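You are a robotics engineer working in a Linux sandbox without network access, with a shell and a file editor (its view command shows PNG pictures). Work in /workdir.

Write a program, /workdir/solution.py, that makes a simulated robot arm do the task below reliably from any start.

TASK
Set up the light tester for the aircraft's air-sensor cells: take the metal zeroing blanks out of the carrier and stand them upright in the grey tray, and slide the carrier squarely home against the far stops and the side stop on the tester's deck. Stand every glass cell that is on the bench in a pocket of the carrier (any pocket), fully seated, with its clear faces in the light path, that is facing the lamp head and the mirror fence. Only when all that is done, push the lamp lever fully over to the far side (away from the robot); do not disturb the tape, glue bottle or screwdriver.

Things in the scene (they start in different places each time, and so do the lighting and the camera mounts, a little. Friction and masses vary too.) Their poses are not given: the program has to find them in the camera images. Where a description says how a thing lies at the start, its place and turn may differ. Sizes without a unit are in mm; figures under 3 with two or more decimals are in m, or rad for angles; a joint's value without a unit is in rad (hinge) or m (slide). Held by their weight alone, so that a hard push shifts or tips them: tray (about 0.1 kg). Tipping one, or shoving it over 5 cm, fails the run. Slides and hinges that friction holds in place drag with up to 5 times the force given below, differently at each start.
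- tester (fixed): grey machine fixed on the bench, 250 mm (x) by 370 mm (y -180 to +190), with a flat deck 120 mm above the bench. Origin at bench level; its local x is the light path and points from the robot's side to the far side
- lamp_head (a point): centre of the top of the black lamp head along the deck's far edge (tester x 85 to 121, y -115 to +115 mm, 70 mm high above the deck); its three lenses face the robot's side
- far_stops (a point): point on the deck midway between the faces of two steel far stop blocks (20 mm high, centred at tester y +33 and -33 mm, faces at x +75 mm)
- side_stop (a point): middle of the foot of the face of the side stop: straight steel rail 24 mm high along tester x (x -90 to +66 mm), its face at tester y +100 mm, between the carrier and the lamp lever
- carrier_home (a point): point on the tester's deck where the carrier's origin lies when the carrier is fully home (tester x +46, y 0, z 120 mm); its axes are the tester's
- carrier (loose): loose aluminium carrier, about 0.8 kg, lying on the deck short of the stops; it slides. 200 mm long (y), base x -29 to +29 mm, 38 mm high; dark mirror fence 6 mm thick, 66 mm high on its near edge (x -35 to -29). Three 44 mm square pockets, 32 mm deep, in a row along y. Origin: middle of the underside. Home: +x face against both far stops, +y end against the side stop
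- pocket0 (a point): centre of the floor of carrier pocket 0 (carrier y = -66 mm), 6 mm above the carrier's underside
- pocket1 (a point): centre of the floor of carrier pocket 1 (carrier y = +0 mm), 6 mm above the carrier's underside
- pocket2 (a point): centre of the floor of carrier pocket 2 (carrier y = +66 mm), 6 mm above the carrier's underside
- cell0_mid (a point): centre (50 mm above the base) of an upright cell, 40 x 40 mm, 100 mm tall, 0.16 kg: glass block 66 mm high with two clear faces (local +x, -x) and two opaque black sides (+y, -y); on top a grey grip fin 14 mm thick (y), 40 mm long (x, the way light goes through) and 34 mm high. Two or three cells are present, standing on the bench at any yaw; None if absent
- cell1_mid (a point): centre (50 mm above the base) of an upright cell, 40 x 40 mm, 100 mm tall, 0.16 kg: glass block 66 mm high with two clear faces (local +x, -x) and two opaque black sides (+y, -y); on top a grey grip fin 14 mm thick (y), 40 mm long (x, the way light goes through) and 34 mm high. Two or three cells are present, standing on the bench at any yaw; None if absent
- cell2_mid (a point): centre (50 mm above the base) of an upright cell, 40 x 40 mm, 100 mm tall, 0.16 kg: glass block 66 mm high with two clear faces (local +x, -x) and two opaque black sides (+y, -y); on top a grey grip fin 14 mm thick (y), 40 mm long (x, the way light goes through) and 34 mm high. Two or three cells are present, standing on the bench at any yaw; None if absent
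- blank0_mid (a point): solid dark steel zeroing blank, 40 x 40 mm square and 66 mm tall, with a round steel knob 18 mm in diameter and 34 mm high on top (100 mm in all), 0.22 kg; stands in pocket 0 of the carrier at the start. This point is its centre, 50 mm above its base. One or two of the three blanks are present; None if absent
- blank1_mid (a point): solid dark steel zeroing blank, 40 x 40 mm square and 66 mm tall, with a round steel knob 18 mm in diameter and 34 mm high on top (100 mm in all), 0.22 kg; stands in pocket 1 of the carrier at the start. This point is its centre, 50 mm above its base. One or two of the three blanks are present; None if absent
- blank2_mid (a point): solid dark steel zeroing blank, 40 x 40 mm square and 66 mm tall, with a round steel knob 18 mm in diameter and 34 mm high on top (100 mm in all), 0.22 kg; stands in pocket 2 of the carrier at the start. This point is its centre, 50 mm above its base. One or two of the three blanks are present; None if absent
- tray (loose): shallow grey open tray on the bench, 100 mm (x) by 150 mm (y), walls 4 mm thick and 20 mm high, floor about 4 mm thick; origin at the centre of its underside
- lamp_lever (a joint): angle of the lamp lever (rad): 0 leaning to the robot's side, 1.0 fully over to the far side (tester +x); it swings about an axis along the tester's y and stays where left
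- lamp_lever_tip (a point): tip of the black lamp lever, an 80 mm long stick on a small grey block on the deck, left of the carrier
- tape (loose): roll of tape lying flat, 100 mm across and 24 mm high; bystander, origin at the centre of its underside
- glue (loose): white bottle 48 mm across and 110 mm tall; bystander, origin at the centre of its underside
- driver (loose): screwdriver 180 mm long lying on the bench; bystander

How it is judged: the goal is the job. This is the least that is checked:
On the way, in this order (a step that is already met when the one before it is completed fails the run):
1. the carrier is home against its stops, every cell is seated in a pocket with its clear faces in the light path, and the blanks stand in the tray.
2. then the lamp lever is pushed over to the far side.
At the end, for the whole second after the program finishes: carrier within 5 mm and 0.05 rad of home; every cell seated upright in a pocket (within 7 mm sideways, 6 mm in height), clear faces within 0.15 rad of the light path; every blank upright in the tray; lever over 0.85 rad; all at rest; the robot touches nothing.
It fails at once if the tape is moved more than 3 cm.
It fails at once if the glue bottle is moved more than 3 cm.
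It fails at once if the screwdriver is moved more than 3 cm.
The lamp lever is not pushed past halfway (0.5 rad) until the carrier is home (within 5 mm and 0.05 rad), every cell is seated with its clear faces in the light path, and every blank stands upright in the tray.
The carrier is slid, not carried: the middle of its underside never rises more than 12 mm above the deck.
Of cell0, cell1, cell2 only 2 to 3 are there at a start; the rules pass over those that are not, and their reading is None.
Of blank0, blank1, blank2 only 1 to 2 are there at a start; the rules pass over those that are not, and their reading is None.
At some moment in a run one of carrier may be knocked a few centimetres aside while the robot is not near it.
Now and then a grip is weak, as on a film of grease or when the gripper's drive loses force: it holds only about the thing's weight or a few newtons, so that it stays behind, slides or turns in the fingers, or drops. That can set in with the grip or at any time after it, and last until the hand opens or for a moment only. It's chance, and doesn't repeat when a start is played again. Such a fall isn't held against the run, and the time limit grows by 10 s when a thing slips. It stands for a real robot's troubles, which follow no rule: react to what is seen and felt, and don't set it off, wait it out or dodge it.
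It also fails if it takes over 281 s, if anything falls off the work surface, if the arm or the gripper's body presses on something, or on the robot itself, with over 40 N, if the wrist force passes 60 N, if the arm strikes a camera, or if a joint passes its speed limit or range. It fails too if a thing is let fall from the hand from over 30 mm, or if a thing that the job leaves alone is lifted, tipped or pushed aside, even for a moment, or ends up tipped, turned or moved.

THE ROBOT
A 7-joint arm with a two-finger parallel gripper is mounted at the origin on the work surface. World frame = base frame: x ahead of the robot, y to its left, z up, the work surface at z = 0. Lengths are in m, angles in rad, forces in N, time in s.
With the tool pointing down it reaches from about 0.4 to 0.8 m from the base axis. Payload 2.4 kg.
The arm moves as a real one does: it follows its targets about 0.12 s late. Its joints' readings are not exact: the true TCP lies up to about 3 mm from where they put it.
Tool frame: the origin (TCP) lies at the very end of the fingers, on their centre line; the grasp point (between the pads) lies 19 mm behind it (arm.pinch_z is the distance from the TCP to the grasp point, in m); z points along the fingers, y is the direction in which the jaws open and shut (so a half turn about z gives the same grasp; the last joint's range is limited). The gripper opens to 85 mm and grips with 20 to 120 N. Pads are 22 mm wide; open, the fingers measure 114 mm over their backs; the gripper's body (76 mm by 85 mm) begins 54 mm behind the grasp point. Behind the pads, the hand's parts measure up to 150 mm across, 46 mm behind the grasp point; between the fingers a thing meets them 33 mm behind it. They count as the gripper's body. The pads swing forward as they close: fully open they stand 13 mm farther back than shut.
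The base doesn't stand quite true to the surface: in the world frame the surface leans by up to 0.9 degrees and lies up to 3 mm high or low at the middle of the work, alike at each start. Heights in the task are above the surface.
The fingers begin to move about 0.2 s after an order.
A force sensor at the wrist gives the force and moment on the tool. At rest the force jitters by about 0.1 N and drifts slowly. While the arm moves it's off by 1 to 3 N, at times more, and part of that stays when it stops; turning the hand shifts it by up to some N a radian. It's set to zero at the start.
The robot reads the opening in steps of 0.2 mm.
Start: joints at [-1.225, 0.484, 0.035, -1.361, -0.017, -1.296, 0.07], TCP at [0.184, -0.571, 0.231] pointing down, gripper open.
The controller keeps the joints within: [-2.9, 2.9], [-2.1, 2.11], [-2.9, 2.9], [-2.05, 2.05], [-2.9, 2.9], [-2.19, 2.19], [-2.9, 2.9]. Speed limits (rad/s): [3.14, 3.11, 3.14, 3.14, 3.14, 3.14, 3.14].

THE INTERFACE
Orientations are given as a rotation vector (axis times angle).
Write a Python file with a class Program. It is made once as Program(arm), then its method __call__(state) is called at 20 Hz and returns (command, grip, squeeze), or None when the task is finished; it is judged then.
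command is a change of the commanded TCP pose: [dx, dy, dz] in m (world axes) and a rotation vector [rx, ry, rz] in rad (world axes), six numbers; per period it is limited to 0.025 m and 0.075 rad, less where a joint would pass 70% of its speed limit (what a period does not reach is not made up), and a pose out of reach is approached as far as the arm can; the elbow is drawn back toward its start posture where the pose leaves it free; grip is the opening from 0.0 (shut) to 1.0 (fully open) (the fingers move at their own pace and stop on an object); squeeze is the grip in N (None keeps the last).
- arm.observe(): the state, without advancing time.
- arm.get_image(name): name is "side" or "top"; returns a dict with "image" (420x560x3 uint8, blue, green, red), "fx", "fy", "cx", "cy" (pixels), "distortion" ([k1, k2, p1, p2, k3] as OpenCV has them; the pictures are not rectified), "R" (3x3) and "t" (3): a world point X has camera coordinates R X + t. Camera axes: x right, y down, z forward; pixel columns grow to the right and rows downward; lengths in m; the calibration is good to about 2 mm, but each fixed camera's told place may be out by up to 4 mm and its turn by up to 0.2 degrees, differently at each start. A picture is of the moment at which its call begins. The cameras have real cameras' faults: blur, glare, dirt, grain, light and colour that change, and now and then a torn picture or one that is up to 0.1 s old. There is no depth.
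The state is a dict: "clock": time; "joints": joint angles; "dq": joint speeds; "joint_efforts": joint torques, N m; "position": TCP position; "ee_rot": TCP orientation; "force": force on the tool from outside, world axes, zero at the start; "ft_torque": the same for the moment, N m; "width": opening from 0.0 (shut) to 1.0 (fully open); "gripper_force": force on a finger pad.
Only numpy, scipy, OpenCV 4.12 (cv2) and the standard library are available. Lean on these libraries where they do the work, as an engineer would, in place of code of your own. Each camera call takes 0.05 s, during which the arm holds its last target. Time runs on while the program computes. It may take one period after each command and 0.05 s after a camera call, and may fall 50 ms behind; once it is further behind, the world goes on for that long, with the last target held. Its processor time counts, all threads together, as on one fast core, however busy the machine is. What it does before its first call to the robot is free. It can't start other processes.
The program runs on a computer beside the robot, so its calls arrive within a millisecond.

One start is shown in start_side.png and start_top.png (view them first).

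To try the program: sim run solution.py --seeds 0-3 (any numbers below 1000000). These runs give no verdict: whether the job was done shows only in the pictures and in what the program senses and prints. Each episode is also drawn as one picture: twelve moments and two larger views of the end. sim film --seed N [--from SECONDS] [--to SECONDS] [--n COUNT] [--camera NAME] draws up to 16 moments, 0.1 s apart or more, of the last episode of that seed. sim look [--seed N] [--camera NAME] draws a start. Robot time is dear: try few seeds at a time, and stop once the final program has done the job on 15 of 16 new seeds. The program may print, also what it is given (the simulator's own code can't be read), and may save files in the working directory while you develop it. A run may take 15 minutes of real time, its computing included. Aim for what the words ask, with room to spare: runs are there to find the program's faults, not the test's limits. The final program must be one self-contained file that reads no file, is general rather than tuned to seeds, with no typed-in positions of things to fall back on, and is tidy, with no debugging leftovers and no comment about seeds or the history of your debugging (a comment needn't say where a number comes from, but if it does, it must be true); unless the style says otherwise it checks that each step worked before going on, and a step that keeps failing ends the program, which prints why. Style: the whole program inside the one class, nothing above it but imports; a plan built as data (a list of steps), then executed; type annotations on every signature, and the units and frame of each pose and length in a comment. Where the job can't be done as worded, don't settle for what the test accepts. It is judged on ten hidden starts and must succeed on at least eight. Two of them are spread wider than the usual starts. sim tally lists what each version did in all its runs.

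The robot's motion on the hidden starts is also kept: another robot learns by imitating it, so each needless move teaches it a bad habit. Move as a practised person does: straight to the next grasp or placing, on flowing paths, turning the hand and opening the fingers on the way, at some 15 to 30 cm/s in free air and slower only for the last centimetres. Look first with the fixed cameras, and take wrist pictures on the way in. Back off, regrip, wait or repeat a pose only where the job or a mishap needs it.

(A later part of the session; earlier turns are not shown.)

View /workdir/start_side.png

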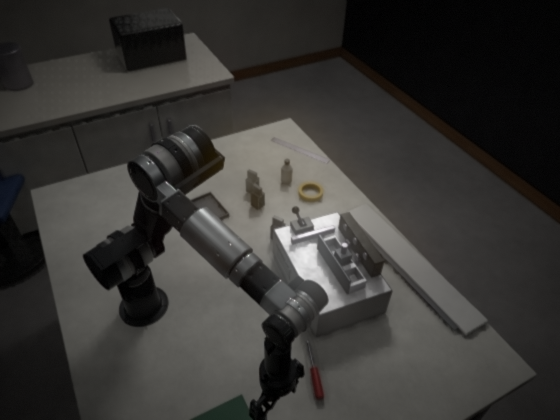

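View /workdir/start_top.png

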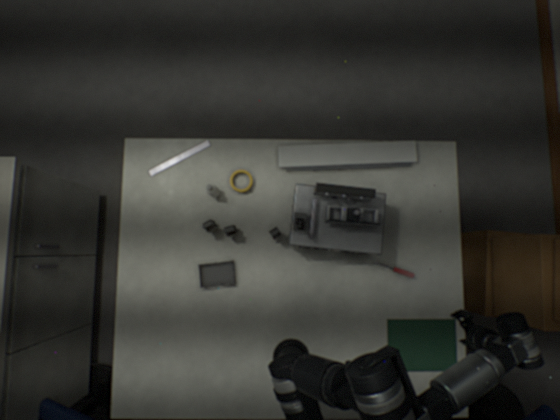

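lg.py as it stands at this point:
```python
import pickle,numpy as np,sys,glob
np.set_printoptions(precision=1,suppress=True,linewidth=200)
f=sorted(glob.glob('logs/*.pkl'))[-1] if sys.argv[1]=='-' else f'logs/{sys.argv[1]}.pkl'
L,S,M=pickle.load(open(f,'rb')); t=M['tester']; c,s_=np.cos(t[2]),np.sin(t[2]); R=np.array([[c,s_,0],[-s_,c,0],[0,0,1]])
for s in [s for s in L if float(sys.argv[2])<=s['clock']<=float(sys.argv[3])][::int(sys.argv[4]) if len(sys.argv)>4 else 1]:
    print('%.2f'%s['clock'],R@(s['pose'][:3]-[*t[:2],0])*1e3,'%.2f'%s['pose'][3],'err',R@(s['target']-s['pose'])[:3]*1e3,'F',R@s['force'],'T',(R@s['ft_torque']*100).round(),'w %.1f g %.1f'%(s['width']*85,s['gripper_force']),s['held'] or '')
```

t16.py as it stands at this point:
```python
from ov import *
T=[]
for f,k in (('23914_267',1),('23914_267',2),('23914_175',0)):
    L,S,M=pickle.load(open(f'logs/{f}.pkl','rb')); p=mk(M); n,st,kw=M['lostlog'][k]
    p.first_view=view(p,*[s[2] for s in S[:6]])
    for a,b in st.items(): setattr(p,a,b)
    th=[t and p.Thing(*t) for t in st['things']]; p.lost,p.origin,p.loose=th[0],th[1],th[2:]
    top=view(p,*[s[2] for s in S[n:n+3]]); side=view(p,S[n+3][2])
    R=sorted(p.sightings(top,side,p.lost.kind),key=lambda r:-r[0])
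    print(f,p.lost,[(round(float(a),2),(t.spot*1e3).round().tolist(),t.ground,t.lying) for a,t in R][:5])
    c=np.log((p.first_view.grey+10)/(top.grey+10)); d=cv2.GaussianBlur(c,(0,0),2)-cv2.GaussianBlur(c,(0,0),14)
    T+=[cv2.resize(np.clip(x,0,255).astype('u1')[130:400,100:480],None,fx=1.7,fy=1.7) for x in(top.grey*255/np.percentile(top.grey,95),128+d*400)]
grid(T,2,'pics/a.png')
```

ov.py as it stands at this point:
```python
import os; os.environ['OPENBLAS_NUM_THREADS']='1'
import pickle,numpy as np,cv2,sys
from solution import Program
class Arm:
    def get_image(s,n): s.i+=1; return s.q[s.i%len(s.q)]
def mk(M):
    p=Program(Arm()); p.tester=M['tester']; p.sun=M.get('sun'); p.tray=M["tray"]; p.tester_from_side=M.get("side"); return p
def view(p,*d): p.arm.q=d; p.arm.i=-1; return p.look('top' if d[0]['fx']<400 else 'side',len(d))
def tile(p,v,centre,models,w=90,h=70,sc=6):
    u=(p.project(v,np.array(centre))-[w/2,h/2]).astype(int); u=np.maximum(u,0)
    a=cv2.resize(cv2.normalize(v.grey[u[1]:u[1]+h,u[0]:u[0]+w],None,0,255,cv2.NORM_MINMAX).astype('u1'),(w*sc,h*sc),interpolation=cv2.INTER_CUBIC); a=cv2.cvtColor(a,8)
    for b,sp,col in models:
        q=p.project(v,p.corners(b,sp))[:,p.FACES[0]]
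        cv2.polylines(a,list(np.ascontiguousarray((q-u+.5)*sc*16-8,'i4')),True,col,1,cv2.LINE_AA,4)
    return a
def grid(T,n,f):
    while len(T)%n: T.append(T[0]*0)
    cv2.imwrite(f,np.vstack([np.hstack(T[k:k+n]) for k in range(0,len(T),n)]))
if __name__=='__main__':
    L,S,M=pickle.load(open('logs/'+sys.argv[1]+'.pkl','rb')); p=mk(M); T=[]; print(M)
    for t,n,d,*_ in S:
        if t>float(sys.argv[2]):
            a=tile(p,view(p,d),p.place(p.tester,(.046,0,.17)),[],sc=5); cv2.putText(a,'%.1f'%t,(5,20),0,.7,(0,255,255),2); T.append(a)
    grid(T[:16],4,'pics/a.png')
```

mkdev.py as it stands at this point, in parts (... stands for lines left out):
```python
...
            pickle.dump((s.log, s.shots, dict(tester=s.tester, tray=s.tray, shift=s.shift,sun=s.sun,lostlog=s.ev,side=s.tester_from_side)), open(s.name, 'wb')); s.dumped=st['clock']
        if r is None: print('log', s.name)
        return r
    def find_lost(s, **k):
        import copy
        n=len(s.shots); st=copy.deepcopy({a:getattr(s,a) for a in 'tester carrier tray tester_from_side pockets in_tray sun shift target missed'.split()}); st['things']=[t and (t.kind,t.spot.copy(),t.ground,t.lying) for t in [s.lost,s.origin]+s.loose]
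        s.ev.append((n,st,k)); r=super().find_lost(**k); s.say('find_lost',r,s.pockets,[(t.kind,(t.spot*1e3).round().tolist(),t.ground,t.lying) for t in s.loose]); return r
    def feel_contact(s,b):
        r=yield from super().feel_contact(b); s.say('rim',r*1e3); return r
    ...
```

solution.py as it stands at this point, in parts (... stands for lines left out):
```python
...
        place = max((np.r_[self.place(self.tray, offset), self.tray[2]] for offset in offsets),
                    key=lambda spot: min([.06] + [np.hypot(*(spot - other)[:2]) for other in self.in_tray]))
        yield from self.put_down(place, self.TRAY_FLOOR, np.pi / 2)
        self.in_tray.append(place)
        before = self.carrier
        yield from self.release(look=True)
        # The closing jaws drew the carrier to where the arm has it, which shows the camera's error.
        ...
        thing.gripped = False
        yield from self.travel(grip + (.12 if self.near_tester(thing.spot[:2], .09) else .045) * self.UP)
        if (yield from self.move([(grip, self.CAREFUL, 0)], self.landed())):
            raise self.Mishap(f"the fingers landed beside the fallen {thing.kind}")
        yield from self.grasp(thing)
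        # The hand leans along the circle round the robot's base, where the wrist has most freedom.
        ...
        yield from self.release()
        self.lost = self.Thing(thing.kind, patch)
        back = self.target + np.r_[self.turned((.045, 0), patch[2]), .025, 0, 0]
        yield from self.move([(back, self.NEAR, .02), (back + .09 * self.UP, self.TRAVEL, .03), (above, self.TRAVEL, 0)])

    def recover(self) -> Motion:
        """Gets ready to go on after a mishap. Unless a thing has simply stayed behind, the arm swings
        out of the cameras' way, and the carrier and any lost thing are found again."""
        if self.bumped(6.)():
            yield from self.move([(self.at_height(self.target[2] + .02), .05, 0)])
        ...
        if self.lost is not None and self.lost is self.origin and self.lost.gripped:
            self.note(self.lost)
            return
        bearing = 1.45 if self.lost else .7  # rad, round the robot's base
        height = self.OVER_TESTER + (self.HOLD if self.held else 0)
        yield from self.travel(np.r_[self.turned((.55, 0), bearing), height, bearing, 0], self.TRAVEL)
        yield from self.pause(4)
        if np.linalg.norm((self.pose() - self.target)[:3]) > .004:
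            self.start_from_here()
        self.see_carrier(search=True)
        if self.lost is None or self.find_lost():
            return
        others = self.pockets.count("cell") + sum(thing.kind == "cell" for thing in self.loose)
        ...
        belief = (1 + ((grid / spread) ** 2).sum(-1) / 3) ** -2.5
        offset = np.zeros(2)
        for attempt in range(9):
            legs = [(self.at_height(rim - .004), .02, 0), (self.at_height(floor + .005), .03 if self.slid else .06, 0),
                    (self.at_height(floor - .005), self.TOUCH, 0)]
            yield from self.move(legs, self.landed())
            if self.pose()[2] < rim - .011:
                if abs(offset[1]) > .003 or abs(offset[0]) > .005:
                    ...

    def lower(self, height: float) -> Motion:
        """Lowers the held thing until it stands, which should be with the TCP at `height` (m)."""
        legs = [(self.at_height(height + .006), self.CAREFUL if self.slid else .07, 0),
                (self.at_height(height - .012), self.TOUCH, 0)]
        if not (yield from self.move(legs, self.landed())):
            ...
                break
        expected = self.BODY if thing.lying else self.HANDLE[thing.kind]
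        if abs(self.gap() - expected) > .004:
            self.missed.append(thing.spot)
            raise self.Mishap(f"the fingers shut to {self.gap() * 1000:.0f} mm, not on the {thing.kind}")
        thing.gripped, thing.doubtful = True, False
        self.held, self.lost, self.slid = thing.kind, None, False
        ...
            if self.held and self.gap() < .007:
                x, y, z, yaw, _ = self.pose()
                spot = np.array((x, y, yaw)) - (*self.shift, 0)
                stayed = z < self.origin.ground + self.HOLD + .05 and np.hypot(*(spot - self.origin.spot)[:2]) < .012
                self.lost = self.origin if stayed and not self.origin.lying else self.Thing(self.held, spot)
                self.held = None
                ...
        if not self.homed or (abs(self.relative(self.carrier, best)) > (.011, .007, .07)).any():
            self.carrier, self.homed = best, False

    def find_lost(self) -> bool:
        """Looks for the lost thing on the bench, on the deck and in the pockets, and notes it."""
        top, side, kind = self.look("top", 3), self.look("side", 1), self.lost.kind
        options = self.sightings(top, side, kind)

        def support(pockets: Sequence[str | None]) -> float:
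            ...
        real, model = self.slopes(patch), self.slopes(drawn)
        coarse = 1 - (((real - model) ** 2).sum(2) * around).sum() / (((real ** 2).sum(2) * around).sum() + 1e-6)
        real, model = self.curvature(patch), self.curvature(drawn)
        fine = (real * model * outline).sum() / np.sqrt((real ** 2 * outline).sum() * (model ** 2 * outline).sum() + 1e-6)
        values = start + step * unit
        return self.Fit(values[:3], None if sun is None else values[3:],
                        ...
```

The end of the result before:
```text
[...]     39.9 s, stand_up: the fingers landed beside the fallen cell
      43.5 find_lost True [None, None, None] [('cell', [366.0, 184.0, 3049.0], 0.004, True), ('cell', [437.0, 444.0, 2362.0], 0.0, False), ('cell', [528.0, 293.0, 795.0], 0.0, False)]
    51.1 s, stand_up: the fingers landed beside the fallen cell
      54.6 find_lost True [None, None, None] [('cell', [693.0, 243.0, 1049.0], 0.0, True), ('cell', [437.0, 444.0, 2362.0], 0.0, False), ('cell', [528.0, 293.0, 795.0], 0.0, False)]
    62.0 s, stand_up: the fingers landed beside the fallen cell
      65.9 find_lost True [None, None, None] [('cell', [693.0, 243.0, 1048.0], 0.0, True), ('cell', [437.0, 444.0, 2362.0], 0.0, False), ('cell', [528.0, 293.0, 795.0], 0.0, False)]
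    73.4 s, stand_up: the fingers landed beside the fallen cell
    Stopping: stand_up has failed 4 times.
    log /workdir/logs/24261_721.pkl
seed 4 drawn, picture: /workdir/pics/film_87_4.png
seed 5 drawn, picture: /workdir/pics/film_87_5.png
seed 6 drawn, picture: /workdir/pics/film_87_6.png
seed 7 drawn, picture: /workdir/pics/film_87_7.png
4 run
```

```bash
cd /workdir && python3 lg.py 24261_659 20.1 20.8; python3 lg.py 24261_10 47.2 48.3; python3 - <<'E'
import pickle,numpy as np
L,S,M=pickle.load(open('logs/24261_10.pkl','rb'))
print([(round(s['clock'],2),round(s['gripper_force']),round(s['force'][2],1)) for s in L if 43<s['clock']<47.5][::2])
E
sed -i "s/for f,k in (.*):/for f,k in (('24261_721',0),('24261_721',2)):/" t16.py; python3 t16.py
```

View /workdir/pics/a.png

View /workdir/pics/film_87_5.png

```text
20.14 [ 39.2 327.7  75.1] 0.68 err [ 0.6  0.2 -0.1] F [ 6.3  0.3 -1.4] T [ -6. -24.   6.] w 13.3 g 27.8 
20.19 [ 39.3 327.7  75. ] 0.68 err [0.5 0.2 1.1] F [5.5 1.3 0.1] T [ 3. -9.  6.] w 13.3 g 28.0 cell
20.24 [ 39.4 327.7  75. ] 0.68 err [0.4 0.2 4.4] F [ 5.9  1.3 -1. ] T [  4. -17.   7.] w 13.3 g 27.8 cell
20.29 [ 39.5 327.8  75.1] 0.68 err [0.3 0.1 9.7] F [ 5.7  0.9 -1.7] T [  1. -15.   6.] w 13.3 g 27.8 cell
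20.34 [ 39.6 327.9  75.7] 0.68 err [ 0.2  0.  16.7] F [ 6.1  1.1 -1.7] T [  5. -21.   7.] w 13.3 g 27.7 cell
20.39 [ 39.  327.6  77.4] 0.67 err [ 0.8  0.3 24.8] F [ 6.3  1.2 -2.6] T [  3. -17.   7.] w 13.3 g 27.7 cell
20.44 [ 38.7 327.4  81.6] 0.68 err [ 1.1  0.5 32.5] F [ 6.4  1.2 -1.2] T [  4. -17.   7.] w 19.3 g 0.0 cell
20.49 [ 38.8 327.4  88.8] 0.67 err [ 1.   0.5 39. ] F [ 5.5  0.5 -0.6] T [  3. -17.   7.] w 25.1 g 0.0 cell
20.54 [ 39.1 327.5  98.5] 0.67 err [ 0.7  0.4 43. ] F [ 6.   0.6 -1. ] T [  3. -18.   7.] w 25.5 g 0.0 cell
20.59 [ 39.4 327.4 110.2] 0.67 err [ 0.4  0.5 45.1] F [ 6.2  0.4 -0.5] T [  3. -17.   7.] w 19.7 g 0.0 cell
20.64 [ 39.9 327.  123.3] 0.67 err [-0.1  0.6 45.8] F [5.5 1.3 0.1] T [  3. -17.   6.] w 12.3 g 0.0 cell
20.69 [ 40.4 326.5 137.1] 0.67 err [-0.6  1.2 31.9] F [6.  0.6 0.1] T [  3. -18.   7.] w 4.8 g 0.0 
20.74 [ 40.9 326.2 151.1] 0.67 err [-1.1  1.4 18. ] F [5.5 0.5 0.6] T [  1. -15.   7.] w 0.2 g 0.0 
20.79 [ 41.9 326.6 162.7] 0.67 err [-2.1  1.   6.4] F [5.6 0.8 2.5] T [  3. -18.   7.] w 0.0 g 0.0 
47.21 [-69.7 343.7 163.2] 0.09 err [  1.2  -2.5 -41.8] F [-2.3 -3.3 -3.5] T [-17.  12.  15.] w 16.9 g 23.5 blank
47.26 [-69.9 343.7 149.8] 0.09 err [  1.4  -2.4 -36. ] F [-2.6 -2.6 -3.4] T [-18.  12.  14.] w 16.9 g 23.5 blank
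47.31 [-70.1 343.3 137.5] 0.09 err [  1.6  -2.1 -29.1] F [-1.1 -3.1 -3.3] T [-20.  12.  14.] w 16.9 g 23.5 blank
47.36 [-70.4 343.  126.9] 0.09 err [  1.9  -1.8 -21.8] F [-1.9 -2.9 -3.8] T [-21.  12.  14.] w 16.9 g 23.5 blank
47.41 [-70.5 342.8 118.4] 0.09 err [  2.1  -1.6 -14.4] F [-1.5 -2.8 -3.6] T [-21.  13.  14.] w 16.9 g 23.5 blank
47.46 [-70.6 342.6 112.1] 0.09 err [ 2.1 -1.4 -9.2] F [-1.2 -3.  -3.3] T [-19.  13.  15.] w 16.9 g 23.5 blank
47.51 [-70.2 342.4 108. ] 0.09 err [ 1.7 -1.2 -8.2] F [-1.9 -2.8 -2.6] T [-19.  13.  14.] w 16.9 g 23.5 blank
47.56 [-69.5 342.1 105.8] 0.09 err [ 1.1 -0.9 -9.4] F [-1.8 -3.5 -2.1] T [-21.  13.  14.] w 16.9 g 23.5 blank
47.61 [-68.6 342.  104.3] 0.09 err [  0.1  -0.7 -11.3] F [-1.9 -3.4 -1.9] T [-21.  11.  14.] w 16.9 g 23.5 blank
47.66 [-67.9 342.  102.1] 0.09 err [ -0.5  -0.8 -12.6] F [-1.7 -3.6 -1.9] T [-19.  11.  15.] w 16.9 g 23.5 blank
47.71 [-67.8 342.   99.1] 0.09 err [ -0.7  -0.8 -12.7] F [-1.7 -3.2 -1.8] T [-19.  11.  14.] w 16.9 g 23.5 blank
47.76 [-68.  341.8  95.5] 0.09 err [ -0.5  -0.6 -10.6] F [-1.4 -3.5 -2.1] T [-21.  12.  14.] w 16.9 g 23.5 blank
47.81 [-66.9 341.9  93.7] 0.09 err [0. 0. 0.] F [-5.9 -4.9 50.5] T [-43.  84.  14.] w 16.9 g 28.5 
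47.86 [-65.8 342.3  93.4] 0.09 err [-1.2 -0.4  0.3] F [-6.3 -1.6 43.1] T [-19. 115.  15.] w 16.9 g 28.4 
48.01 [-66.7 342.1  93.8] 0.09 err [-0.2 -0.3 -0.1] F [-2.9 -3.4  6. ] T [-25.  26.  15.] w 16.9 g 24.8 
48.06 [-67.  342.1  93.7] 0.09 err [ 0.1 -0.2 -0. ] F [-1.5 -3.1  0.3] T [-20.  11.  15.] w 22.9 g 0.0 
48.11 [-67.3 341.9  93.6] 0.09 err [ 0.4 -0.   1.3] F [-1.7 -3.2  0.1] T [-20.  12.  15.] w 30.3 g 0.0 
48.16 [-67.5 341.7  93.5] 0.09 err [0.6 0.2 4.7] F [-1.7 -3.3  0. ] T [-20.  13.  15.] w 37.4 g 0.0 
48.21 [-67.5 341.5  93.7] 0.09 err [ 0.6  0.3 10.1] F [-1.7 -3.3 -0.2] T [-20.  11.  14.] w 38.8 g 0.0 
48.26 [-67.7 341.3  94.4] 0.09 err [ 0.8  0.5 17.2] F [-1.7 -3.2 -0.6] T [-20.  11.  15.] w 39.0 g 0.0 
[(43.01, 0, np.float64(-0.5)), (43.16, 0, np.float64(-0.2)), (43.26, 0, np.float64(0.0)), (43.36, 0, np.float64(0.4)), (43.46, 0, np.float64(0.4)), (43.56, 0, np.float64(0.3)), (43.66, 0, np.float64(0.7)), (43.76, 0, np.float64(0.1)), (43.86, 0, np.float64(0.2)), (43.96, 0, np.float64(0.4)), (44.06, 0, np.float64(-0.5)), (44.16, 0, np.float64(0.1)), (44.26, 0, np.float64(-0.0)), (44.36, 0, np.float64(0.0)), (44.46, 24, np.float64(-1.7)), (44.56, 24, np.float64(-1.9)), (44.66, 24, np.float64(-2.8)), (44.76, 23, np.float64(-3.8)), (44.86, 24, np.float64(-3.0)), (44.96, 24, np.float64(-2.7)), (45.06, 24, np.float64(-2.1)), (45.16, 24, np.float64(-1.3)), (45.26, 24, np.float64(-1.4)), (45.36, 24, np.float64(-1.4)), (45.46, 24, np.float64(-1.8)), (45.56, 24, np.float64(-2.7)), (45.66, 24, np.float64(-1.9)), (45.76, 24, np.float64(-1.6)), (45.86, 24, np.float64(-1.1)), (45.96, 24, np.float64(-1.9)), (46.06, 24, np.float64(-2.2)), (46.16, 24, np.float64(-2.2)), (46.26, 24, np.float64(-1.9)), (46.36, 24, np.float64(-1.6)), (46.46, 24, np.float64(-1.5)), (46.56, 24, np.float64(-0.5)), (46.66, 24, np.float64(-2.2)), (46.76, 24, np.float64(-2.1)), (46.86, 24, np.float64(-2.1)), (46.96, 24, np.float64(-1.9)), (47.06, 24, np.float64(-2.3)), (47.16, 24, np.float64(-2.3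)), (47.26, 24, np.float64(-3.4)), (47.36, 24, np.float64(-3.8)), (47.46, 24, np.float64(-3.3))]
24261_721 Program.Thing(kind='cell', spot=array([ 0.64399643,  0.15245725, -0.569406  ]), ground=0.0, lying=False, gripped=False, doubtful=False) [(1.64, [366.0, 184.0, 3040.0], 0.0, True), (1.63, [693.0, 244.0, 1050.0], 0.0, True), (1.63, [693.0, 244.0, 1048.0], 0.0, True), (1.57, [667.0, 209.0, 2513.0], 0.0, False), (1.54, [690.0, 243.0, 1178.0], 0.0, True)]
24261_721 Program.Thing(kind='cell', spot=array([0.36556439, 0.18394294, 3.0492176 ]), ground=0.004, lying=True, gripped=False, doubtful=False) [(1.63, [693.0, 243.0, 1049.0], 0.0, True), (1.61, [366.0, 184.0, 3043.0], 0.0, True), (1.6, [366.0, 184.0, 3041.0], 0.0, True), (1.6, [366.0, 184.0, 3041.0], 0.0, True), (1.55, [690.0, 243.0, 1179.0], 0.0, True)]
```

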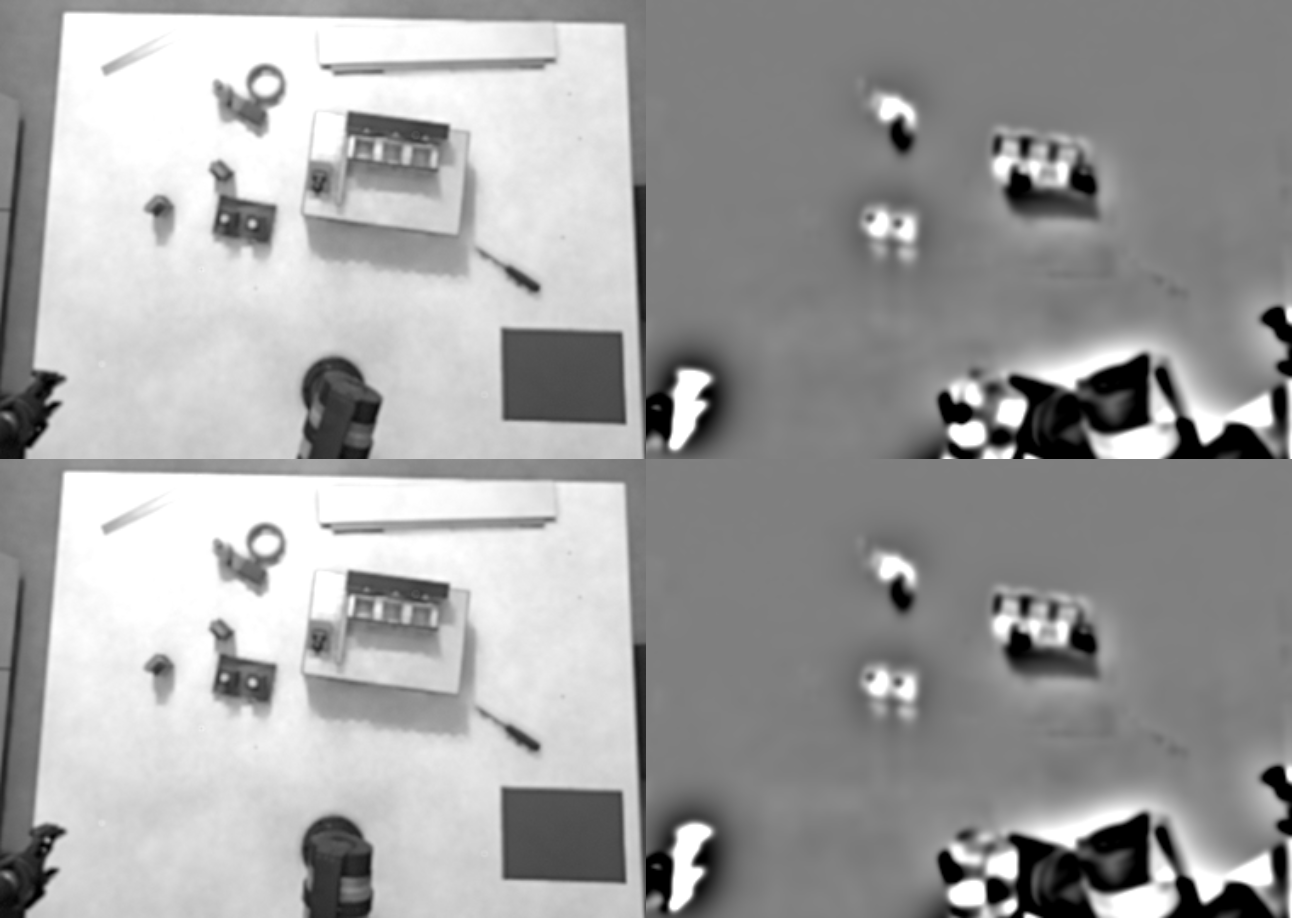

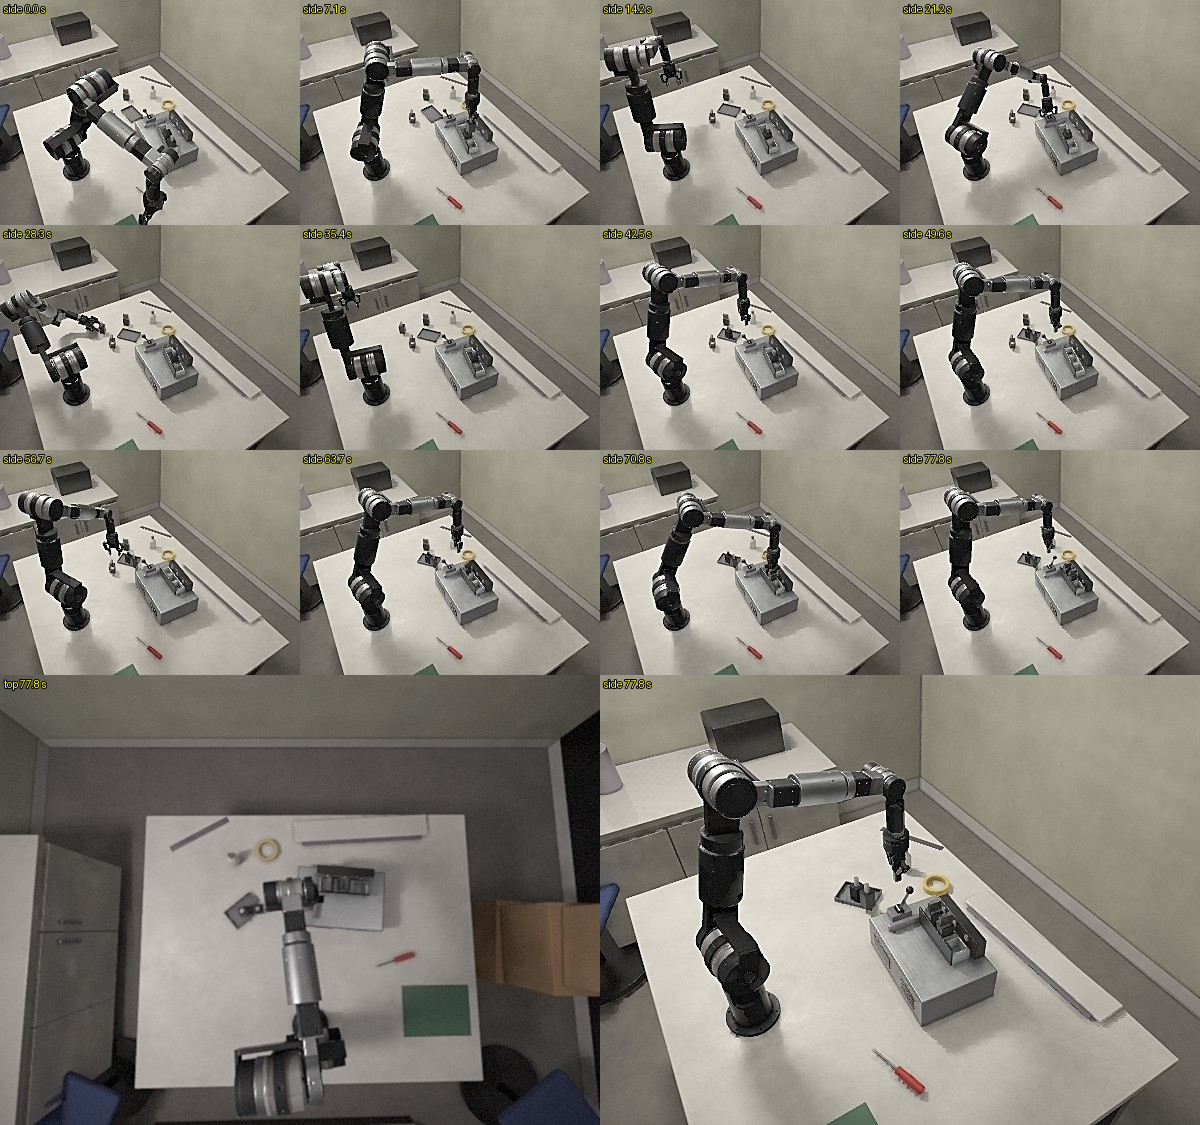

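```bash
cd /workdir && python3 - <<'E'
exec(open('ed.py').read())
rep('''        self.in_tray.append(place)
''','''        if self.pose()[2] > self.TRAY_FLOOR + self.HOLD + .01 and not self.slid:
            self.slid = True  # the other possible reason; believed once the tray has been looked at
            raise self.Mishap("the blank landed too high, perhaps on the tray's wall")
        self.in_tray.append(place)
''')
rep('self.CAREFUL if self.slid else .07, 0)','self.CAREFUL if self.slid else .045, 0)')
rep('''            legs = [(self.at_height(rim - .004), .02, 0), (self.at_height(floor + .005), .03 if self.slid else .06, 0),
''','''            legs = [(self.at_height(rim - .004), .02, 0),
                    (self.at_height(floor + .005), self.CAREFUL if self.slid else .05, 0),
''')
rep('self.HOLD + .05 and','self.HOLD + .065 and')
rep('''        bearing = 1.45 if self.lost else .7  # rad, round the robot's base
''','''        bearing = 1.45  # rad, round the robot's base: far to the left
''')
rep('''        if self.lost is None or self.find_lost():''','''        top, side = self.look("top", 3), self.look("side", 1)
        self.see_tray(top)
        if self.lost is None or self.find_lost(top, side):''')
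rep('''and the carrier and any lost thing are found again."""''','''and the carrier, the tray and any lost thing are found again."""''')
rep('''    def find_lost(self) -> bool:''','''    def see_tray(self, top: View) -> None:
        """Follows the tray, and the blanks in it, in case a falling thing has shoved it."""
        score, spot = self.scan(top, self.TRAY, [self.tray[:2]], 12, self.tray[2] + np.arange(-10, 11) * .1)[0]
        if score > 1.15 * self.match(top, self.TRAY, self.tray):
            spot = self.fit(top, self.TRAY, spot).spot
            self.in_tray = [self.place(spot, self.relative(self.tray, blank)) for blank in self.in_tray]
            self.tray = spot

    def find_lost(self, top: View, side: View) -> bool:''')
rep('''        top, side, kind = self.look("top", 3), self.look("side", 1), self.lost.kind
''','''        kind = self.lost.kind
''')
rep('''            raise self.Mishap(f"the fingers landed beside the fallen''','''            self.missed.append(thing.spot)
            raise self.Mishap(f"the fingers landed beside the fallen''')
rep('''        yield from self.move([(back, self.NEAR, .02), (back + .09 * self.UP, self.TRAVEL, .03), (above, self.TRAVEL, 0)])''','''        yield from self.move([(back, self.NEAR, .02), (back + .09 * self.UP, self.TRAVEL, .03),
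                              (above, self.TRAVEL, 0)])''')
rep('''        fine = (real * model * outline).sum() / np.sqrt((real ** 2 * outline).sum() * (model ** 2 * outline).sum() + 1e-6)''','''        energies = (real ** 2 * outline).sum() * (model ** 2 * outline).sum()
        fine = (real * model * outline).sum() / np.sqrt(energies + 1e-6)''')
save()
s=open('mkdev.py').read()
rep("def find_lost(s, **k)","def find_lost(s, *k)"); rep("find_lost(**k)","find_lost(*k)"); rep("n=len(s.shots);","n=len(s.shots)-4;"); rep("(n,st,k)","(n,st,0)")
open('mkdev.py','w').write(s)
E
cat > t17.py <<'E'
from ov import *
import glob
for f in sorted(glob.glob('logs/239*.pkl')+glob.glob('logs/242*.pkl')):
    L,S,M=pickle.load(open(f,'rb'))
    for n,st,_ in M['lostlog'][:2]:
        p=mk(M); top=view(p,*[s[2] for s in S[n:n+3]]); b=p.tray
        p.see_tray(top); print(f,len(st['in_tray']),round(p.match(top,p.TRAY,b),2),round(p.match(top,p.TRAY,p.tray),2),((p.tray-b)*1e3).round())
E
python3 t17.py; sed -n 1,470p solution.py
```

```text
logs/23914_175.pkl 1 0.72 0.72 [0. 0. 0.]
logs/23914_175.pkl 1 0.66 0.66 [0. 0. 0.]
logs/23914_22.pkl 2 0.52 0.52 [0. 0. 0.]
logs/23914_267.pkl 0 0.82 0.82 [0. 0. 0.]
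logs/23914_267.pkl 0 0.82 0.82 [0. 0. 0.]
logs/23914_401.pkl 0 0.82 0.82 [0. 0. 0.]
logs/24261_10.pkl 0 0.08 0.88 [  2.  44. 587.]
logs/24261_10.pkl 0 0.07 0.88 [  2.  44. 586.]
logs/24261_269.pkl 0 0.77 0.77 [0. 0. 0.]
logs/24261_269.pkl 0 0.78 0.78 [0. 0. 0.]
logs/24261_659.pkl 1 0.72 0.72 [0. 0. 0.]
logs/24261_721.pkl 2 0.59 0.59 [0. 0. 0.]
logs/24261_721.pkl 2 0.58 0.58 [0. 0. 0.]
import itertools
from collections import Counter, deque
from collections.abc import Callable, Generator, Iterable, Sequence
from dataclasses import dataclass
from typing import Any

import cv2
import numpy as np
from scipy.ndimage import maximum_filter
from scipy.optimize import least_squares
from scipy.spatial.transform import Rotation


class Program:
    """Sets up the light tester: blanks out, carrier home, cells in, lamp lever over.

    Units are m, rad, N and s, except in the box models, which are in mm.
    The bench frame is the world frame leaned so that the bench top is z = 0.
    A "spot" is a thing's (x, y, yaw) in the bench frame as the top camera has it.
    A "pose" is the TCP's (x, y, z, yaw, pitch) in the bench frame as the arm has it; at pitch 0
    the fingers point down, and the jaws move across the yaw direction.
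    """

    Motion = Generator[None, None, Any]  # runs for one control period per yield
    Leg = tuple[np.ndarray, float, float]  # pose, speed (m/s), radius (m) of the corner at its end

    class Mishap(Exception):
        """A step did not work; the message says why."""

    @dataclass
    class View:
        """An undistorted picture."""

        grey: np.ndarray
        matrix: np.ndarray  # 3 x 4, bench frame (m) to pixels
        detail: np.ndarray  # per pixel: slopes and curvature of the log brightness
        tester: np.ndarray  # the tester's spot as this camera has it

    @dataclass
    class Fit:
        """A box model fitted to a picture."""

        spot: np.ndarray
        sun: np.ndarray | None  # shadow's run per unit height, bench frame (x, y)
        explained: float  # share of the whole window's edge energy that the model explains
        likeness: float  # 0 to 2: how well edges and fine detail agree on the thing itself

    @dataclass(eq=False)
    class Thing:
        """A cell or blank that is loose: neither where the job wants it nor in the hand."""

        kind: str
        spot: np.ndarray  # if lying, the yaw points from its base to its fin or knob
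        ground: float = 0.  # height of what it rests on, m
        lying: bool = False
        gripped: bool = False  # whether the fingers have felt it at this spot
        doubtful: bool = False  # seen too faintly to be sure that it exists

    # ---- Box models. A row is x0, x1, y0, y1, z0, z1 (mm, the thing's own frame, z above the
    # bench), the shade of the top and of the sides against the ground, and 1 for a hollow.
    TESTER = np.array([
        (-125, 125, -180, 190, 0, 118, -.35, -.5, 0),  # housing
        (-121, 121, -176, 186, 119, 120, -.1, -.3, 0),  # deck
        (75, 85, -48, -18, 120, 140, -.5, -.6, 0),  # far stops
        (75, 85, 18, 48, 120, 140, -.5, -.6, 0),
        (-90, 66, 100, 112, 120, 144, -.1, -.4, 0),  # side stop
        (-64, 6, 120, 186, 120, 141, -.4, -.5, 0),  # lever block
        (-44, -16, 138, 172, 141, 153, -.75, -.75, 0),  # lever bearing
        (85, 121, -115, 115, 120, 190, -.75, -.7, 0)])  # lamp head
    TESTER_BULK, DECK_PARTS = TESTER[[0, 5, 7]], TESTER[2:]  # scenery for things on the bench, on the deck
    CARRIER = np.array([
        (-29, 29, -100, 100, 120, 158, .05, -.3, 0),
        (-22, 22, -88, -44, 126, 158, -.25, -.45, 1),
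        (-22, 22, -22, 22, 126, 158, -.25, -.45, 1),
        (-22, 22, 44, 88, 126, 158, -.25, -.45, 1),
        (-35, -29, -100, 100, 120, 186, -.6, -.65, 0)])  # mirror fence
    CARRIER_ROOM = np.array([(-90, 125, -190, 112, 120, 200, 0, 0, 0)])  # where it can be, tester frame
    TRAY = np.array([
        (-50, 50, -75, 75, 0, 20, -.6, -.6, 0),
        (-46, 46, -71, 71, 4, 20, -.45, -.65, 1)])
    CELL = np.array([
        (-20, 20, -20, 20, 0, 66, -.77, -.66, 0),
        (-20, 20, 0, 20, 66, 66, -.77, -.66, 0),  # one shoulder, shaded apart from the other
        (-20, 20, -7, 7, 66, 100, -.45, -.72, 0)])
    BLANK = np.array([
        (-20, 20, -20, 20, 0, 66, -.65, -.75, 0),
        (-8, 8, -8, 8, 66, 100, 0, -.5, 0)])
    LYING = {  # a cell lies on a black or on a clear face
        "cell": (np.array([(-50, 16, -20, 20, 0, 40, -.8, -.6, 0), (16, 50, -20, 20, 13, 27, -.45, -.7, 0)]),
                 np.array([(16, 50, -7, 7, 0, 40, -.45, -.7, 0), (-50, 16, -20, 20, 0, 40, -.75, -.7, 0),
                           (-42, 8, -14, 14, 40, 40, -.5, -.5, 0)])),
        "blank": (np.array([(16, 50, -8, 8, 11, 29, -.3, -.5, 0), (-50, 16, -20, 20, 0, 40, -.7, -.75, 0)]),)}
    BOTTLE = np.array([
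        (-a * radius, a * radius, -b * radius, b * radius, *rest, 0)
        for radius, *rest in ((20, 0, 76, -.26, -.36), (12, 76, 95, -.12, -.35), (8, 96, 115, -.31, -.67))
        for a, b in ((.95, .45), (.45, .95), (.77, .77))])  # three boxes make a round part
    NOTHING = np.empty((0, 9))
    SHADOW = -.38  # shade of a cast shadow
    CORNERS = np.array(list(itertools.product((0, 1), repeat=3)))
    FACES = np.array([(1, 5, 7, 3), (4, 6, 7, 5), (0, 1, 3, 2),  # top, +x, -x
                      (2, 3, 7, 6), (0, 4, 5, 1), (0, 2, 6, 4)])  # +y, -y, bottom

    # ---- The bench top in the world frame, measured by touching it with the fingertips.
    BENCH_LEAN = Rotation.from_rotvec((-.0005, -.0096, 0))  # rad
    BENCH_ORIGIN = np.array((0, 0, -.0038))  # m
    TOP_SCALE = .9955  # corrects the top camera's focal length, measured against the arm's touch

    # ---- Lengths in m; heights are above the bench.
    HOME = np.array((.046, 0))  # carrier's origin when home, tester frame
    POCKETS = (-.066, 0., .066)  # y in the carrier frame
    DECK, POCKET_FLOOR, POCKET_RIM, TRAY_FLOOR = .12, .126, .158, .004
    HOLD = .075  # TCP above the base of a thing held by its fin or knob
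    SAG = .02  # how far it can slide down and still be held
    HANDLE = {"cell": .014, "blank": .018}  # thickness between the jaws
    FINGER_PLAY = np.array((.0118, .0088))  # shut fingers to a pocket's walls, carrier frame
    CELL_PLAY = np.array((.002, .002))  # a cell to a pocket's walls, carrier frame
    OVER_BENCH, OVER_TESTER = .13, .26  # heights that clear all that stands there
    LEVER_PIVOT = np.array((-.03, .155, .155))  # tester frame
    BODY = .04  # width of a cell's or blank's block
    JAW_SPAN = .085  # gap between the fully open pads
    SENSOR = .185  # force sensor to TCP
    WRIST, SHOULDER = .4, .31  # about: wrist joint to TCP, shoulder joint above the base
    INNER_REACH = .43  # least distance from the base axis for travel
    UP = np.array((0, 0, 1, 0, 0))  # added to a pose, raises it
    LEAN = .44  # rad, of the hand when it takes a fallen thing

    # ---- Speeds (m/s), acceleration (m/s^2), period (s), forces (N).
    TRAVEL, NEAR, CAREFUL, TOUCH = .28, .12, .03, .012
    ACCELERATION = .9
    PERIOD = .05
    SQUEEZE, HARD_SQUEEZE = 20., 100.
    FIRM = 9.  # more than it takes to slide the full carrier
    TRIES = 4  # failures of one step that end the program

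    def __init__(self, arm: Any) -> None:
        cv2.setNumThreads(1)
        self.arm = arm
        self.state: dict[str, Any] = {}
        self.target = np.zeros(5)  # commanded pose
        self.sent: tuple[np.ndarray, Rotation] | None = None  # last command, world frame
        self.opening = self.JAW_SPAN  # commanded gap between the pads, m
        self.next_opening: float | None = None  # gap to take up on the next travel, m
        self.squeeze = self.SQUEEZE
        self.slid = False  # whether the held thing has been felt to slide in the fingers
        self.skew = 0.  # pitch of the hand at which the held thing hangs upright, rad
        self.held: str | None = None  # kind of the thing in the hand
        self.origin: Program.Thing | None = None  # how that thing stood before it was taken
        self.lost: Program.Thing | None = None  # a thing to look for, and its last known place
        self.missed: list[np.ndarray] = []  # spots where the fingers have just failed to find it
        self.forces: deque[np.ndarray] = deque(maxlen=9)  # latest wrist forces, world axes, N
        self.free_force = np.zeros(3)  # baseline of the wrist force, world axes, N
        self.lenses: dict[str, tuple[np.ndarray, np.ndarray]] = {}  # undistortion maps

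        self.tester = self.carrier = self.tray = np.zeros(3)  # spots
        self.tester_from_side = np.zeros(3)  # the tester's spot as the side camera has it
        self.loose: list[Program.Thing] = []
        self.pockets: list[str | None] = [None] * 3  # kind of the thing in each pocket
        self.unseated: int | None = None  # pocket that a thing has fallen into, perhaps not all the way
        self.in_tray: list[np.ndarray] = []  # spots of the blanks that stand in the tray
        self.sun: np.ndarray | None = None
        self.shift = np.zeros(2)  # arm's (x, y) minus the top camera's, bench frame, m
        self.first_view: Program.View | None = None
        self.homed = self.lamp_on = self.finished = False
        self.job = self.work()

    def __call__(self, state: dict[str, Any]) -> tuple[np.ndarray, float, float] | None:
        self.state = state
        self.forces.append(state["force"])
        if self.sent is None:
            self.start_from_here()
        try:
            next(self.job)
        except StopIteration:
            return None
        position = self.BENCH_LEAN.apply(self.target[:3]) + self.BENCH_ORIGIN
        turn = self.BENCH_LEAN * Rotation.from_euler("ZYX", (*self.target[3:], np.pi))
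        turn = self.reach_lean(position, turn) * turn
        command = np.r_[position - self.sent[0], (turn * self.sent[1].inv()).as_rotvec()]
        self.sent = position, turn
        return command, self.opening / self.JAW_SPAN, self.squeeze

    # ------------------------------------------------------------------ the plan

    def make_plan(self) -> list[tuple[Callable[..., Motion], tuple]]:
        """What is left to do, as a list of (step, arguments)."""
        fallen = [thing for thing in self.loose if thing.lying]
        if fallen:
            return [(self.stand_up, (fallen[0],))]
        plan: list[tuple[Callable[..., Program.Motion], tuple]] = []
        cells = [thing for thing in self.loose if thing.kind == "cell"]
        # The middle pocket is filled last, so that its cell is a handle for a knocked carrier.
        free = [i for i in (0, 2, 1) if self.pockets[i] != "cell" or i == self.unseated]
        if self.held == "blank":
            plan += [(self.stand_in_tray, ())]
        elif self.held == "cell":
            plan += [(self.seat_cell, (free.pop(-1 - len(cells)),))]
        elif self.unseated is not None and self.pockets[self.unseated] == "cell":
            plan += [(self.take_from_pocket, (self.unseated,)), (self.seat_cell, (free.pop(-1 - len(cells)),))]
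        for blank in (thing for thing in self.loose if thing.kind == "blank"):
            plan += [(self.pick_up, (blank,)), (self.stand_in_tray, ())]
        for pocket in (i for i in range(3) if self.pockets[i] == "blank"):
            plan += [(self.take_from_pocket, (pocket,)), (self.stand_in_tray, ())]
        if not self.homed and "cell" not in self.pockets and self.held != "cell":
            plan += [(self.home_empty_carrier, ())]
        for cell, pocket in zip(cells, free[len(free) - len(cells):]):
            plan += [(self.pick_up, (cell,)), (self.seat_cell, (pocket,))]
        return plan + [(self.home_full_carrier, ()), (self.switch_on, ())]

    def work(self) -> Motion:
        """Looks, then runs the plan; after a mishap it looks again and plans the rest anew."""
        failures: Counter[str] = Counter()
        while not self.finished:
            name = "look"
            try:
                if self.first_view is None:
                    self.survey()
                else:
                    yield from self.recover()
                for step, arguments in self.make_plan():
                    name = step.__name__
                    yield from step(*arguments)
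            except self.Mishap as mishap:
                failures[name] += 1
                print(f"{self.state['clock']:.1f} s, {name}: {mishap}")
                if failures[name] >= self.TRIES:
                    print(f"Stopping: {name} has failed {self.TRIES} times.")
                    return
        print("Done: blanks in the tray, cells seated, carrier home, lamp on.")

    # ------------------------------------------------------------------ the steps

    def take_from_pocket(self, pocket: int) -> Motion:
        """Goes to the carrier and grips the blank or cell that stands in a pocket."""
        kind, height = self.pockets[pocket], self.POCKET_FLOOR + self.HOLD
        if pocket == self.unseated:
            # Its height is not known: feel for its shoulders with the fingers only a little open.
            self.next_opening = self.HANDLE[kind] + .014
            yield from self.visit_carrier(pocket, height + .045)
            if (yield from self.move([(self.at_height(height), .02, 0)], self.landed())):
                yield from self.move([(self.at_height(self.target[2] + .007), self.CAREFUL, 0)])
            self.unseated = None
        else:
            self.next_opening = self.HANDLE[kind] + .028
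            yield from self.visit_carrier(pocket, height)
        self.pockets[pocket] = None
        yield from self.grasp(self.Thing(kind, self.pocket_spot(pocket), self.POCKET_FLOOR))

    def pick_up(self, thing: Thing) -> Motion:
        """Goes to an upright loose thing and grips its fin or knob."""
        cramped = self.near_tester(thing.spot[:2], .085)
        self.next_opening = self.HANDLE[thing.kind] + (.024 if cramped else .038)
        symmetry = np.pi if thing.kind == "cell" else np.pi / 2
        yaw = self.nearest_yaw(thing.spot[2], self.tester[2] + .2, symmetry)
        self.loose.remove(thing)
        self.lost = self.origin = thing
        thing.gripped = False
        yield from self.travel(self.at(thing.spot, (0, 0), thing.ground + self.HOLD, yaw))
        yield from self.grasp(thing, look=thing.kind == "cell" and not self.near_tester(thing.spot[:2], .03))

    def stand_in_tray(self) -> Motion:
        """Stands the held blank in the tray."""
        offsets = [(0, .034), (0, -.034), *itertools.product((.016, -.016), (.043, -.043))]  # tray frame, m
        place = max((np.r_[self.place(self.tray, offset), self.tray[2]] for offset in offsets),
                    key=lambda spot: min([.06] + [np.hypot(*(spot - other)[:2]) for other in self.in_tray]))
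        yield from self.put_down(place, self.TRAY_FLOOR, np.pi / 2)
        if self.pose()[2] > self.TRAY_FLOOR + self.HOLD + .01 and not self.slid:
            self.slid = True  # the other possible reason; believed once the tray has been looked at
            raise self.Mishap("the blank landed too high, perhaps on the tray's wall")
        self.in_tray.append(place)
        before = self.carrier
        yield from self.release(look=True)
        # The closing jaws drew the carrier to where the arm has it, which shows the camera's error.
        drawn = self.relative(before, self.carrier)
        if np.hypot(*drawn[:2]) < .011 and not self.homed:
            error = drawn[1] + np.clip(drawn[1], -self.CELL_PLAY[1], self.CELL_PLAY[1])
            self.shift = self.shift - self.turned((0, error), before[2])

    def home_empty_carrier(self) -> Motion:
        """Slides the carrier home with the shut fingers in its middle pocket."""
        self.next_opening = 0.
        yield from self.visit_carrier(1, self.POCKET_RIM + .004)
        if (yield from self.move([(self.at_height(self.POCKET_RIM - .018), self.CAREFUL, 0)], self.landed())):
            # The fingers are on a wall between pockets: aim to the side where they tipped the wrist.
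            side = yield from self.feel_contact(0.)
            self.shift = self.shift - self.turned((0, .005 * np.sign(side[1])), self.target[3])
            raise self.Mishap("the fingers landed on the carrier")
        felt = yield from self.slide_home(self.FINGER_PLAY)
        self.shift = felt - self.carrier[:2]

    def seat_cell(self, pocket: int) -> Motion:
        """Carries the held cell to a pocket and seats it."""
        yield from self.visit_carrier(pocket, self.POCKET_RIM + self.HOLD + .005)
        if not (yield from self.insert()):
            if self.origin.ground == 0:
                yield from self.put_down(self.origin.spot, 0, np.pi)
                yield from self.release()
                self.lost = self.Thing("cell", self.origin.spot)
            raise self.Mishap("the cell does not go into its pocket")
        self.pockets[pocket] = "cell"
        if pocket == 1 and not self.homed:
            yield from self.slide_by_cell()
        else:
            yield from self.release()

    def home_full_carrier(self) -> Motion:
        """Slides the carrier back home by its middle cell, if it has been knocked aside."""
        if self.homed:
            return
        if self.pockets[1] != "cell":
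            raise self.Mishap("there is no cell in the middle pocket to slide the carrier by")
        yield from self.take_from_pocket(1)
        yield from self.slide_by_cell()

    def switch_on(self) -> Motion:
        """Pushes the lamp lever over, checking before and after that the carrier is home."""
        def behind_ball(angle: float, gap: float = 0.) -> np.ndarray:
            """The pose with the fingers' side `gap` (m) short of the ball at a lever angle (rad)."""
            x, y, z = self.LEVER_PIVOT + .08 * np.array((np.sin(angle - .5), 0, np.cos(angle - .5)))
            return self.at(self.tester, (x - .022 - gap, y), z - .014, self.tester[2])

        def check_carrier(pose: np.ndarray) -> Program.Motion:
            """Looks from `pose`; slides a knocked carrier home again and comes back."""
            self.see_carrier()
            if not self.homed:
                yield from self.home_full_carrier()
                self.next_opening = 0.
                yield from self.travel(pose)
                self.see_carrier()
            if not self.homed:
                raise self.Mishap("the carrier does not stay home")

        ready, clear = behind_ball(0, .011), behind_ball(1, .02) + .06 * self.UP
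        if self.lamp_on:
            yield from self.travel(clear)
        else:
            self.next_opening = 0.
            yield from self.travel(ready)
            yield from check_carrier(ready)
            arc = [(behind_ball(angle), .04 if angle < .1 else .08, .005) for angle in (0, .05, .3, .5, .7, .9)]
            self.mark_force()
            if (yield from self.move(arc, self.bumped(40.))):
                raise self.Mishap("the lever does not move")
            # The lever's own drag is the baseline for feeling its end stop.
            self.mark_force()
            end = yield from self.press(self.turned((1, 0), self.tester[2]), .025)
            if end is None:
                raise self.Mishap("the lever did not meet its end stop")
            self.lamp_on = True
            yield from self.move([(behind_ball(1, .012), self.NEAR, .01), (clear, self.NEAR, 0)])
        yield from check_carrier(clear)
        self.finished = True

    def stand_up(self, thing: Thing) -> Motion:
        """Takes a fallen thing with the hand leaning one way and stands it on a clear patch of the
        bench with the hand leaning the other way."""
        def holding(spot: np.ndarray, height: float, yaw: float, pitch: float) -> np.ndarray:
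            """The pose that has the grasp point at `height` (m) over `spot`."""
            tip = -self.arm.pinch_z * np.array((np.sin(pitch), np.cos(pitch)))
            return self.at(np.r_[spot[:2], yaw], (tip[0], 0), height + tip[1], yaw) + (0, 0, 0, 0, pitch)

        patch = self.clear_patch(thing.spot)
        yaw = self.nearest_yaw(thing.spot[2], np.arctan2(thing.spot[1], thing.spot[0]), np.pi)
        sense = np.sign(np.cos(yaw - thing.spot[2]))
        # With the tester in the way the hand stays nearly upright; the thing then rocks onto its base.
        cramped = thing.ground < self.DECK and self.near_tester(self.place(thing.spot, (.08, 0)), .07)
        lean = .08 if cramped else self.LEAN
        grip = holding(self.place(thing.spot, (-.007, 0)), thing.ground + .027, yaw, sense * lean)
        self.loose.remove(thing)
        self.lost, self.origin, self.next_opening = thing, thing, .066
        thing.gripped = False
        yield from self.travel(grip + (.12 if self.near_tester(thing.spot[:2], .09) else .045) * self.UP)
        if (yield from self.move([(grip, self.CAREFUL, 0)], self.landed())):
            self.missed.append(thing.spot)
            raise self.Mishap(f"the fingers landed beside the fallen {thing.kind}")
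        yield from self.grasp(thing)
        # The hand leans along the circle round the robot's base, where the wrist has most freedom.
        yaw = self.nearest_yaw(patch[2] + (np.pi if sense > 0 else 0), np.arctan2(patch[1], patch[0]), 2 * np.pi)
        down = holding(patch, .043, yaw, sense * max(lean - np.pi / 2, -1.25))
        above = np.r_[down[:2], .2, yaw, 0]
        yield from self.move(self.route(above) + [(above, self.TRAVEL, .04), (down + .04 * self.UP, self.TRAVEL, 0)])
        yield from self.lower(down[2])
        yield from self.release()
        self.lost = self.Thing(thing.kind, patch)
        back = self.target + np.r_[self.turned((.045, 0), patch[2]), .025, 0, 0]
        yield from self.move([(back, self.NEAR, .02), (back + .09 * self.UP, self.TRAVEL, .03),
                              (above, self.TRAVEL, 0)])

    def recover(self) -> Motion:
        """Gets ready to go on after a mishap. Unless a thing has simply stayed behind, the arm swings
        out of the cameras' way, and the carrier, the tray and any lost thing are found again."""
        if self.bumped(6.)():
            yield from self.move([(self.at_height(self.target[2] + .02), .05, 0)])
        if self.held is None and self.opening == 0 and (self.lost is not None or self.gap() > .004):
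            self.opening, self.squeeze = min(max(self.gap(), self.HANDLE["blank"]) + .022, self.JAW_SPAN), self.SQUEEZE
            yield from self.pause(7)
        if self.lost is not None and self.lost is self.origin and self.lost.gripped:
            self.note(self.lost)
            return
        bearing = 1.45  # rad, round the robot's base: far to the left
        height = self.OVER_TESTER + (self.HOLD if self.held else 0)
        yield from self.travel(np.r_[self.turned((.55, 0), bearing), height, bearing, 0], self.TRAVEL)
        yield from self.pause(4)
        if np.linalg.norm((self.pose() - self.target)[:3]) > .004:
            self.start_from_here()
        self.see_carrier(search=True)
        top, side = self.look("top", 3), self.look("side", 1)
        self.see_tray(top)
        if self.lost is None or self.find_lost(top, side):
            return
        others = self.pockets.count("cell") + sum(thing.kind == "cell" for thing in self.loose)
        if self.lost.kind == "cell" and others == 2 and self.lost is self.origin and self.lost.doubtful:
            print("What was taken for a third cell is not one.")
            self.lost = None
        else:
            raise self.Mishap(f"the {self.lost.kind} is not to be found")

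    # ------------------------------------------------------------------ parts of steps

    def visit_carrier(self, pocket: int, height: float) -> Motion:
        """Travels to `height` (m) over a pocket, with a last glance on the way in case of a knock.
        With a thing that has slid down in the fingers, it stops that much higher."""
        def goal() -> np.ndarray:
            pose = self.at(self.carrier, (0, self.POCKETS[pocket]), height, self.carrier[2])
            return pose + (0, 0, self.SAG * self.slid, 0, self.skew) if self.held else pose

        def near() -> bool:
            x, y, _ = self.relative(self.carrier, self.pose()[:3])
            return bool(np.hypot(x, y) < (.2 if y < -.1 else .13))

        due, aim = not near(), goal()

        def changed() -> bool:
            nonlocal due
            if due and near():
                due = False
                if self.glance():
                    self.see_carrier()
                return not np.allclose(aim, goal())
            return False

        if (yield from self.travel(aim, watch=changed)):
            yield from self.travel(goal())

    def slide_home(self, play: np.ndarray) -> Motion:
        """Slides the carrier home with what is in its middle pocket, which has `play` (m) to the
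        walls. Returns the carrier's origin as the arm felt it (bench frame x, y in m)."""
        yaw = self.tester[2]
        offset = np.maximum(self.HOME + play - (.008, .007), self.relative(self.tester, self.carrier)[:2])
        short = self.at(self.tester, offset, self.target[2] + .001, yaw)
        self.mark_force()
        yield from self.move([(short, .07, 0)], self.bumped(20.))
        corner = np.zeros(2)
        for axis in self.turned((1, 0), yaw), self.turned((0, 1), yaw):
            contact = yield from self.press(axis, .03)
            if contact is None:
                raise self.Mishap("the carrier did not meet its stop")
            corner += axis * (contact[:2] @ axis)
        felt, home = corner - self.turned(play, yaw), self.place(self.tester, self.HOME)
        self.target[:2] = corner - self.turned((.0015, .0015), yaw)
        yield from self.pause(2)
        if self.turned(felt - self.shift - home, -yaw).min() < -.014:
            raise self.Mishap("the carrier stuck short of home")
        self.carrier, self.homed = np.r_[home, yaw], True
        return felt

    def slide_by_cell(self) -> Motion:
        """Slides the carrier home by the held cell in its middle pocket, and lets go."""
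        # Seated, the cell cannot be lost; a hard grip keeps it from turning between the pads.
        self.pockets[1], self.held, self.squeeze = "cell", None, self.HARD_SQUEEZE
        yield from self.pause(4)
```

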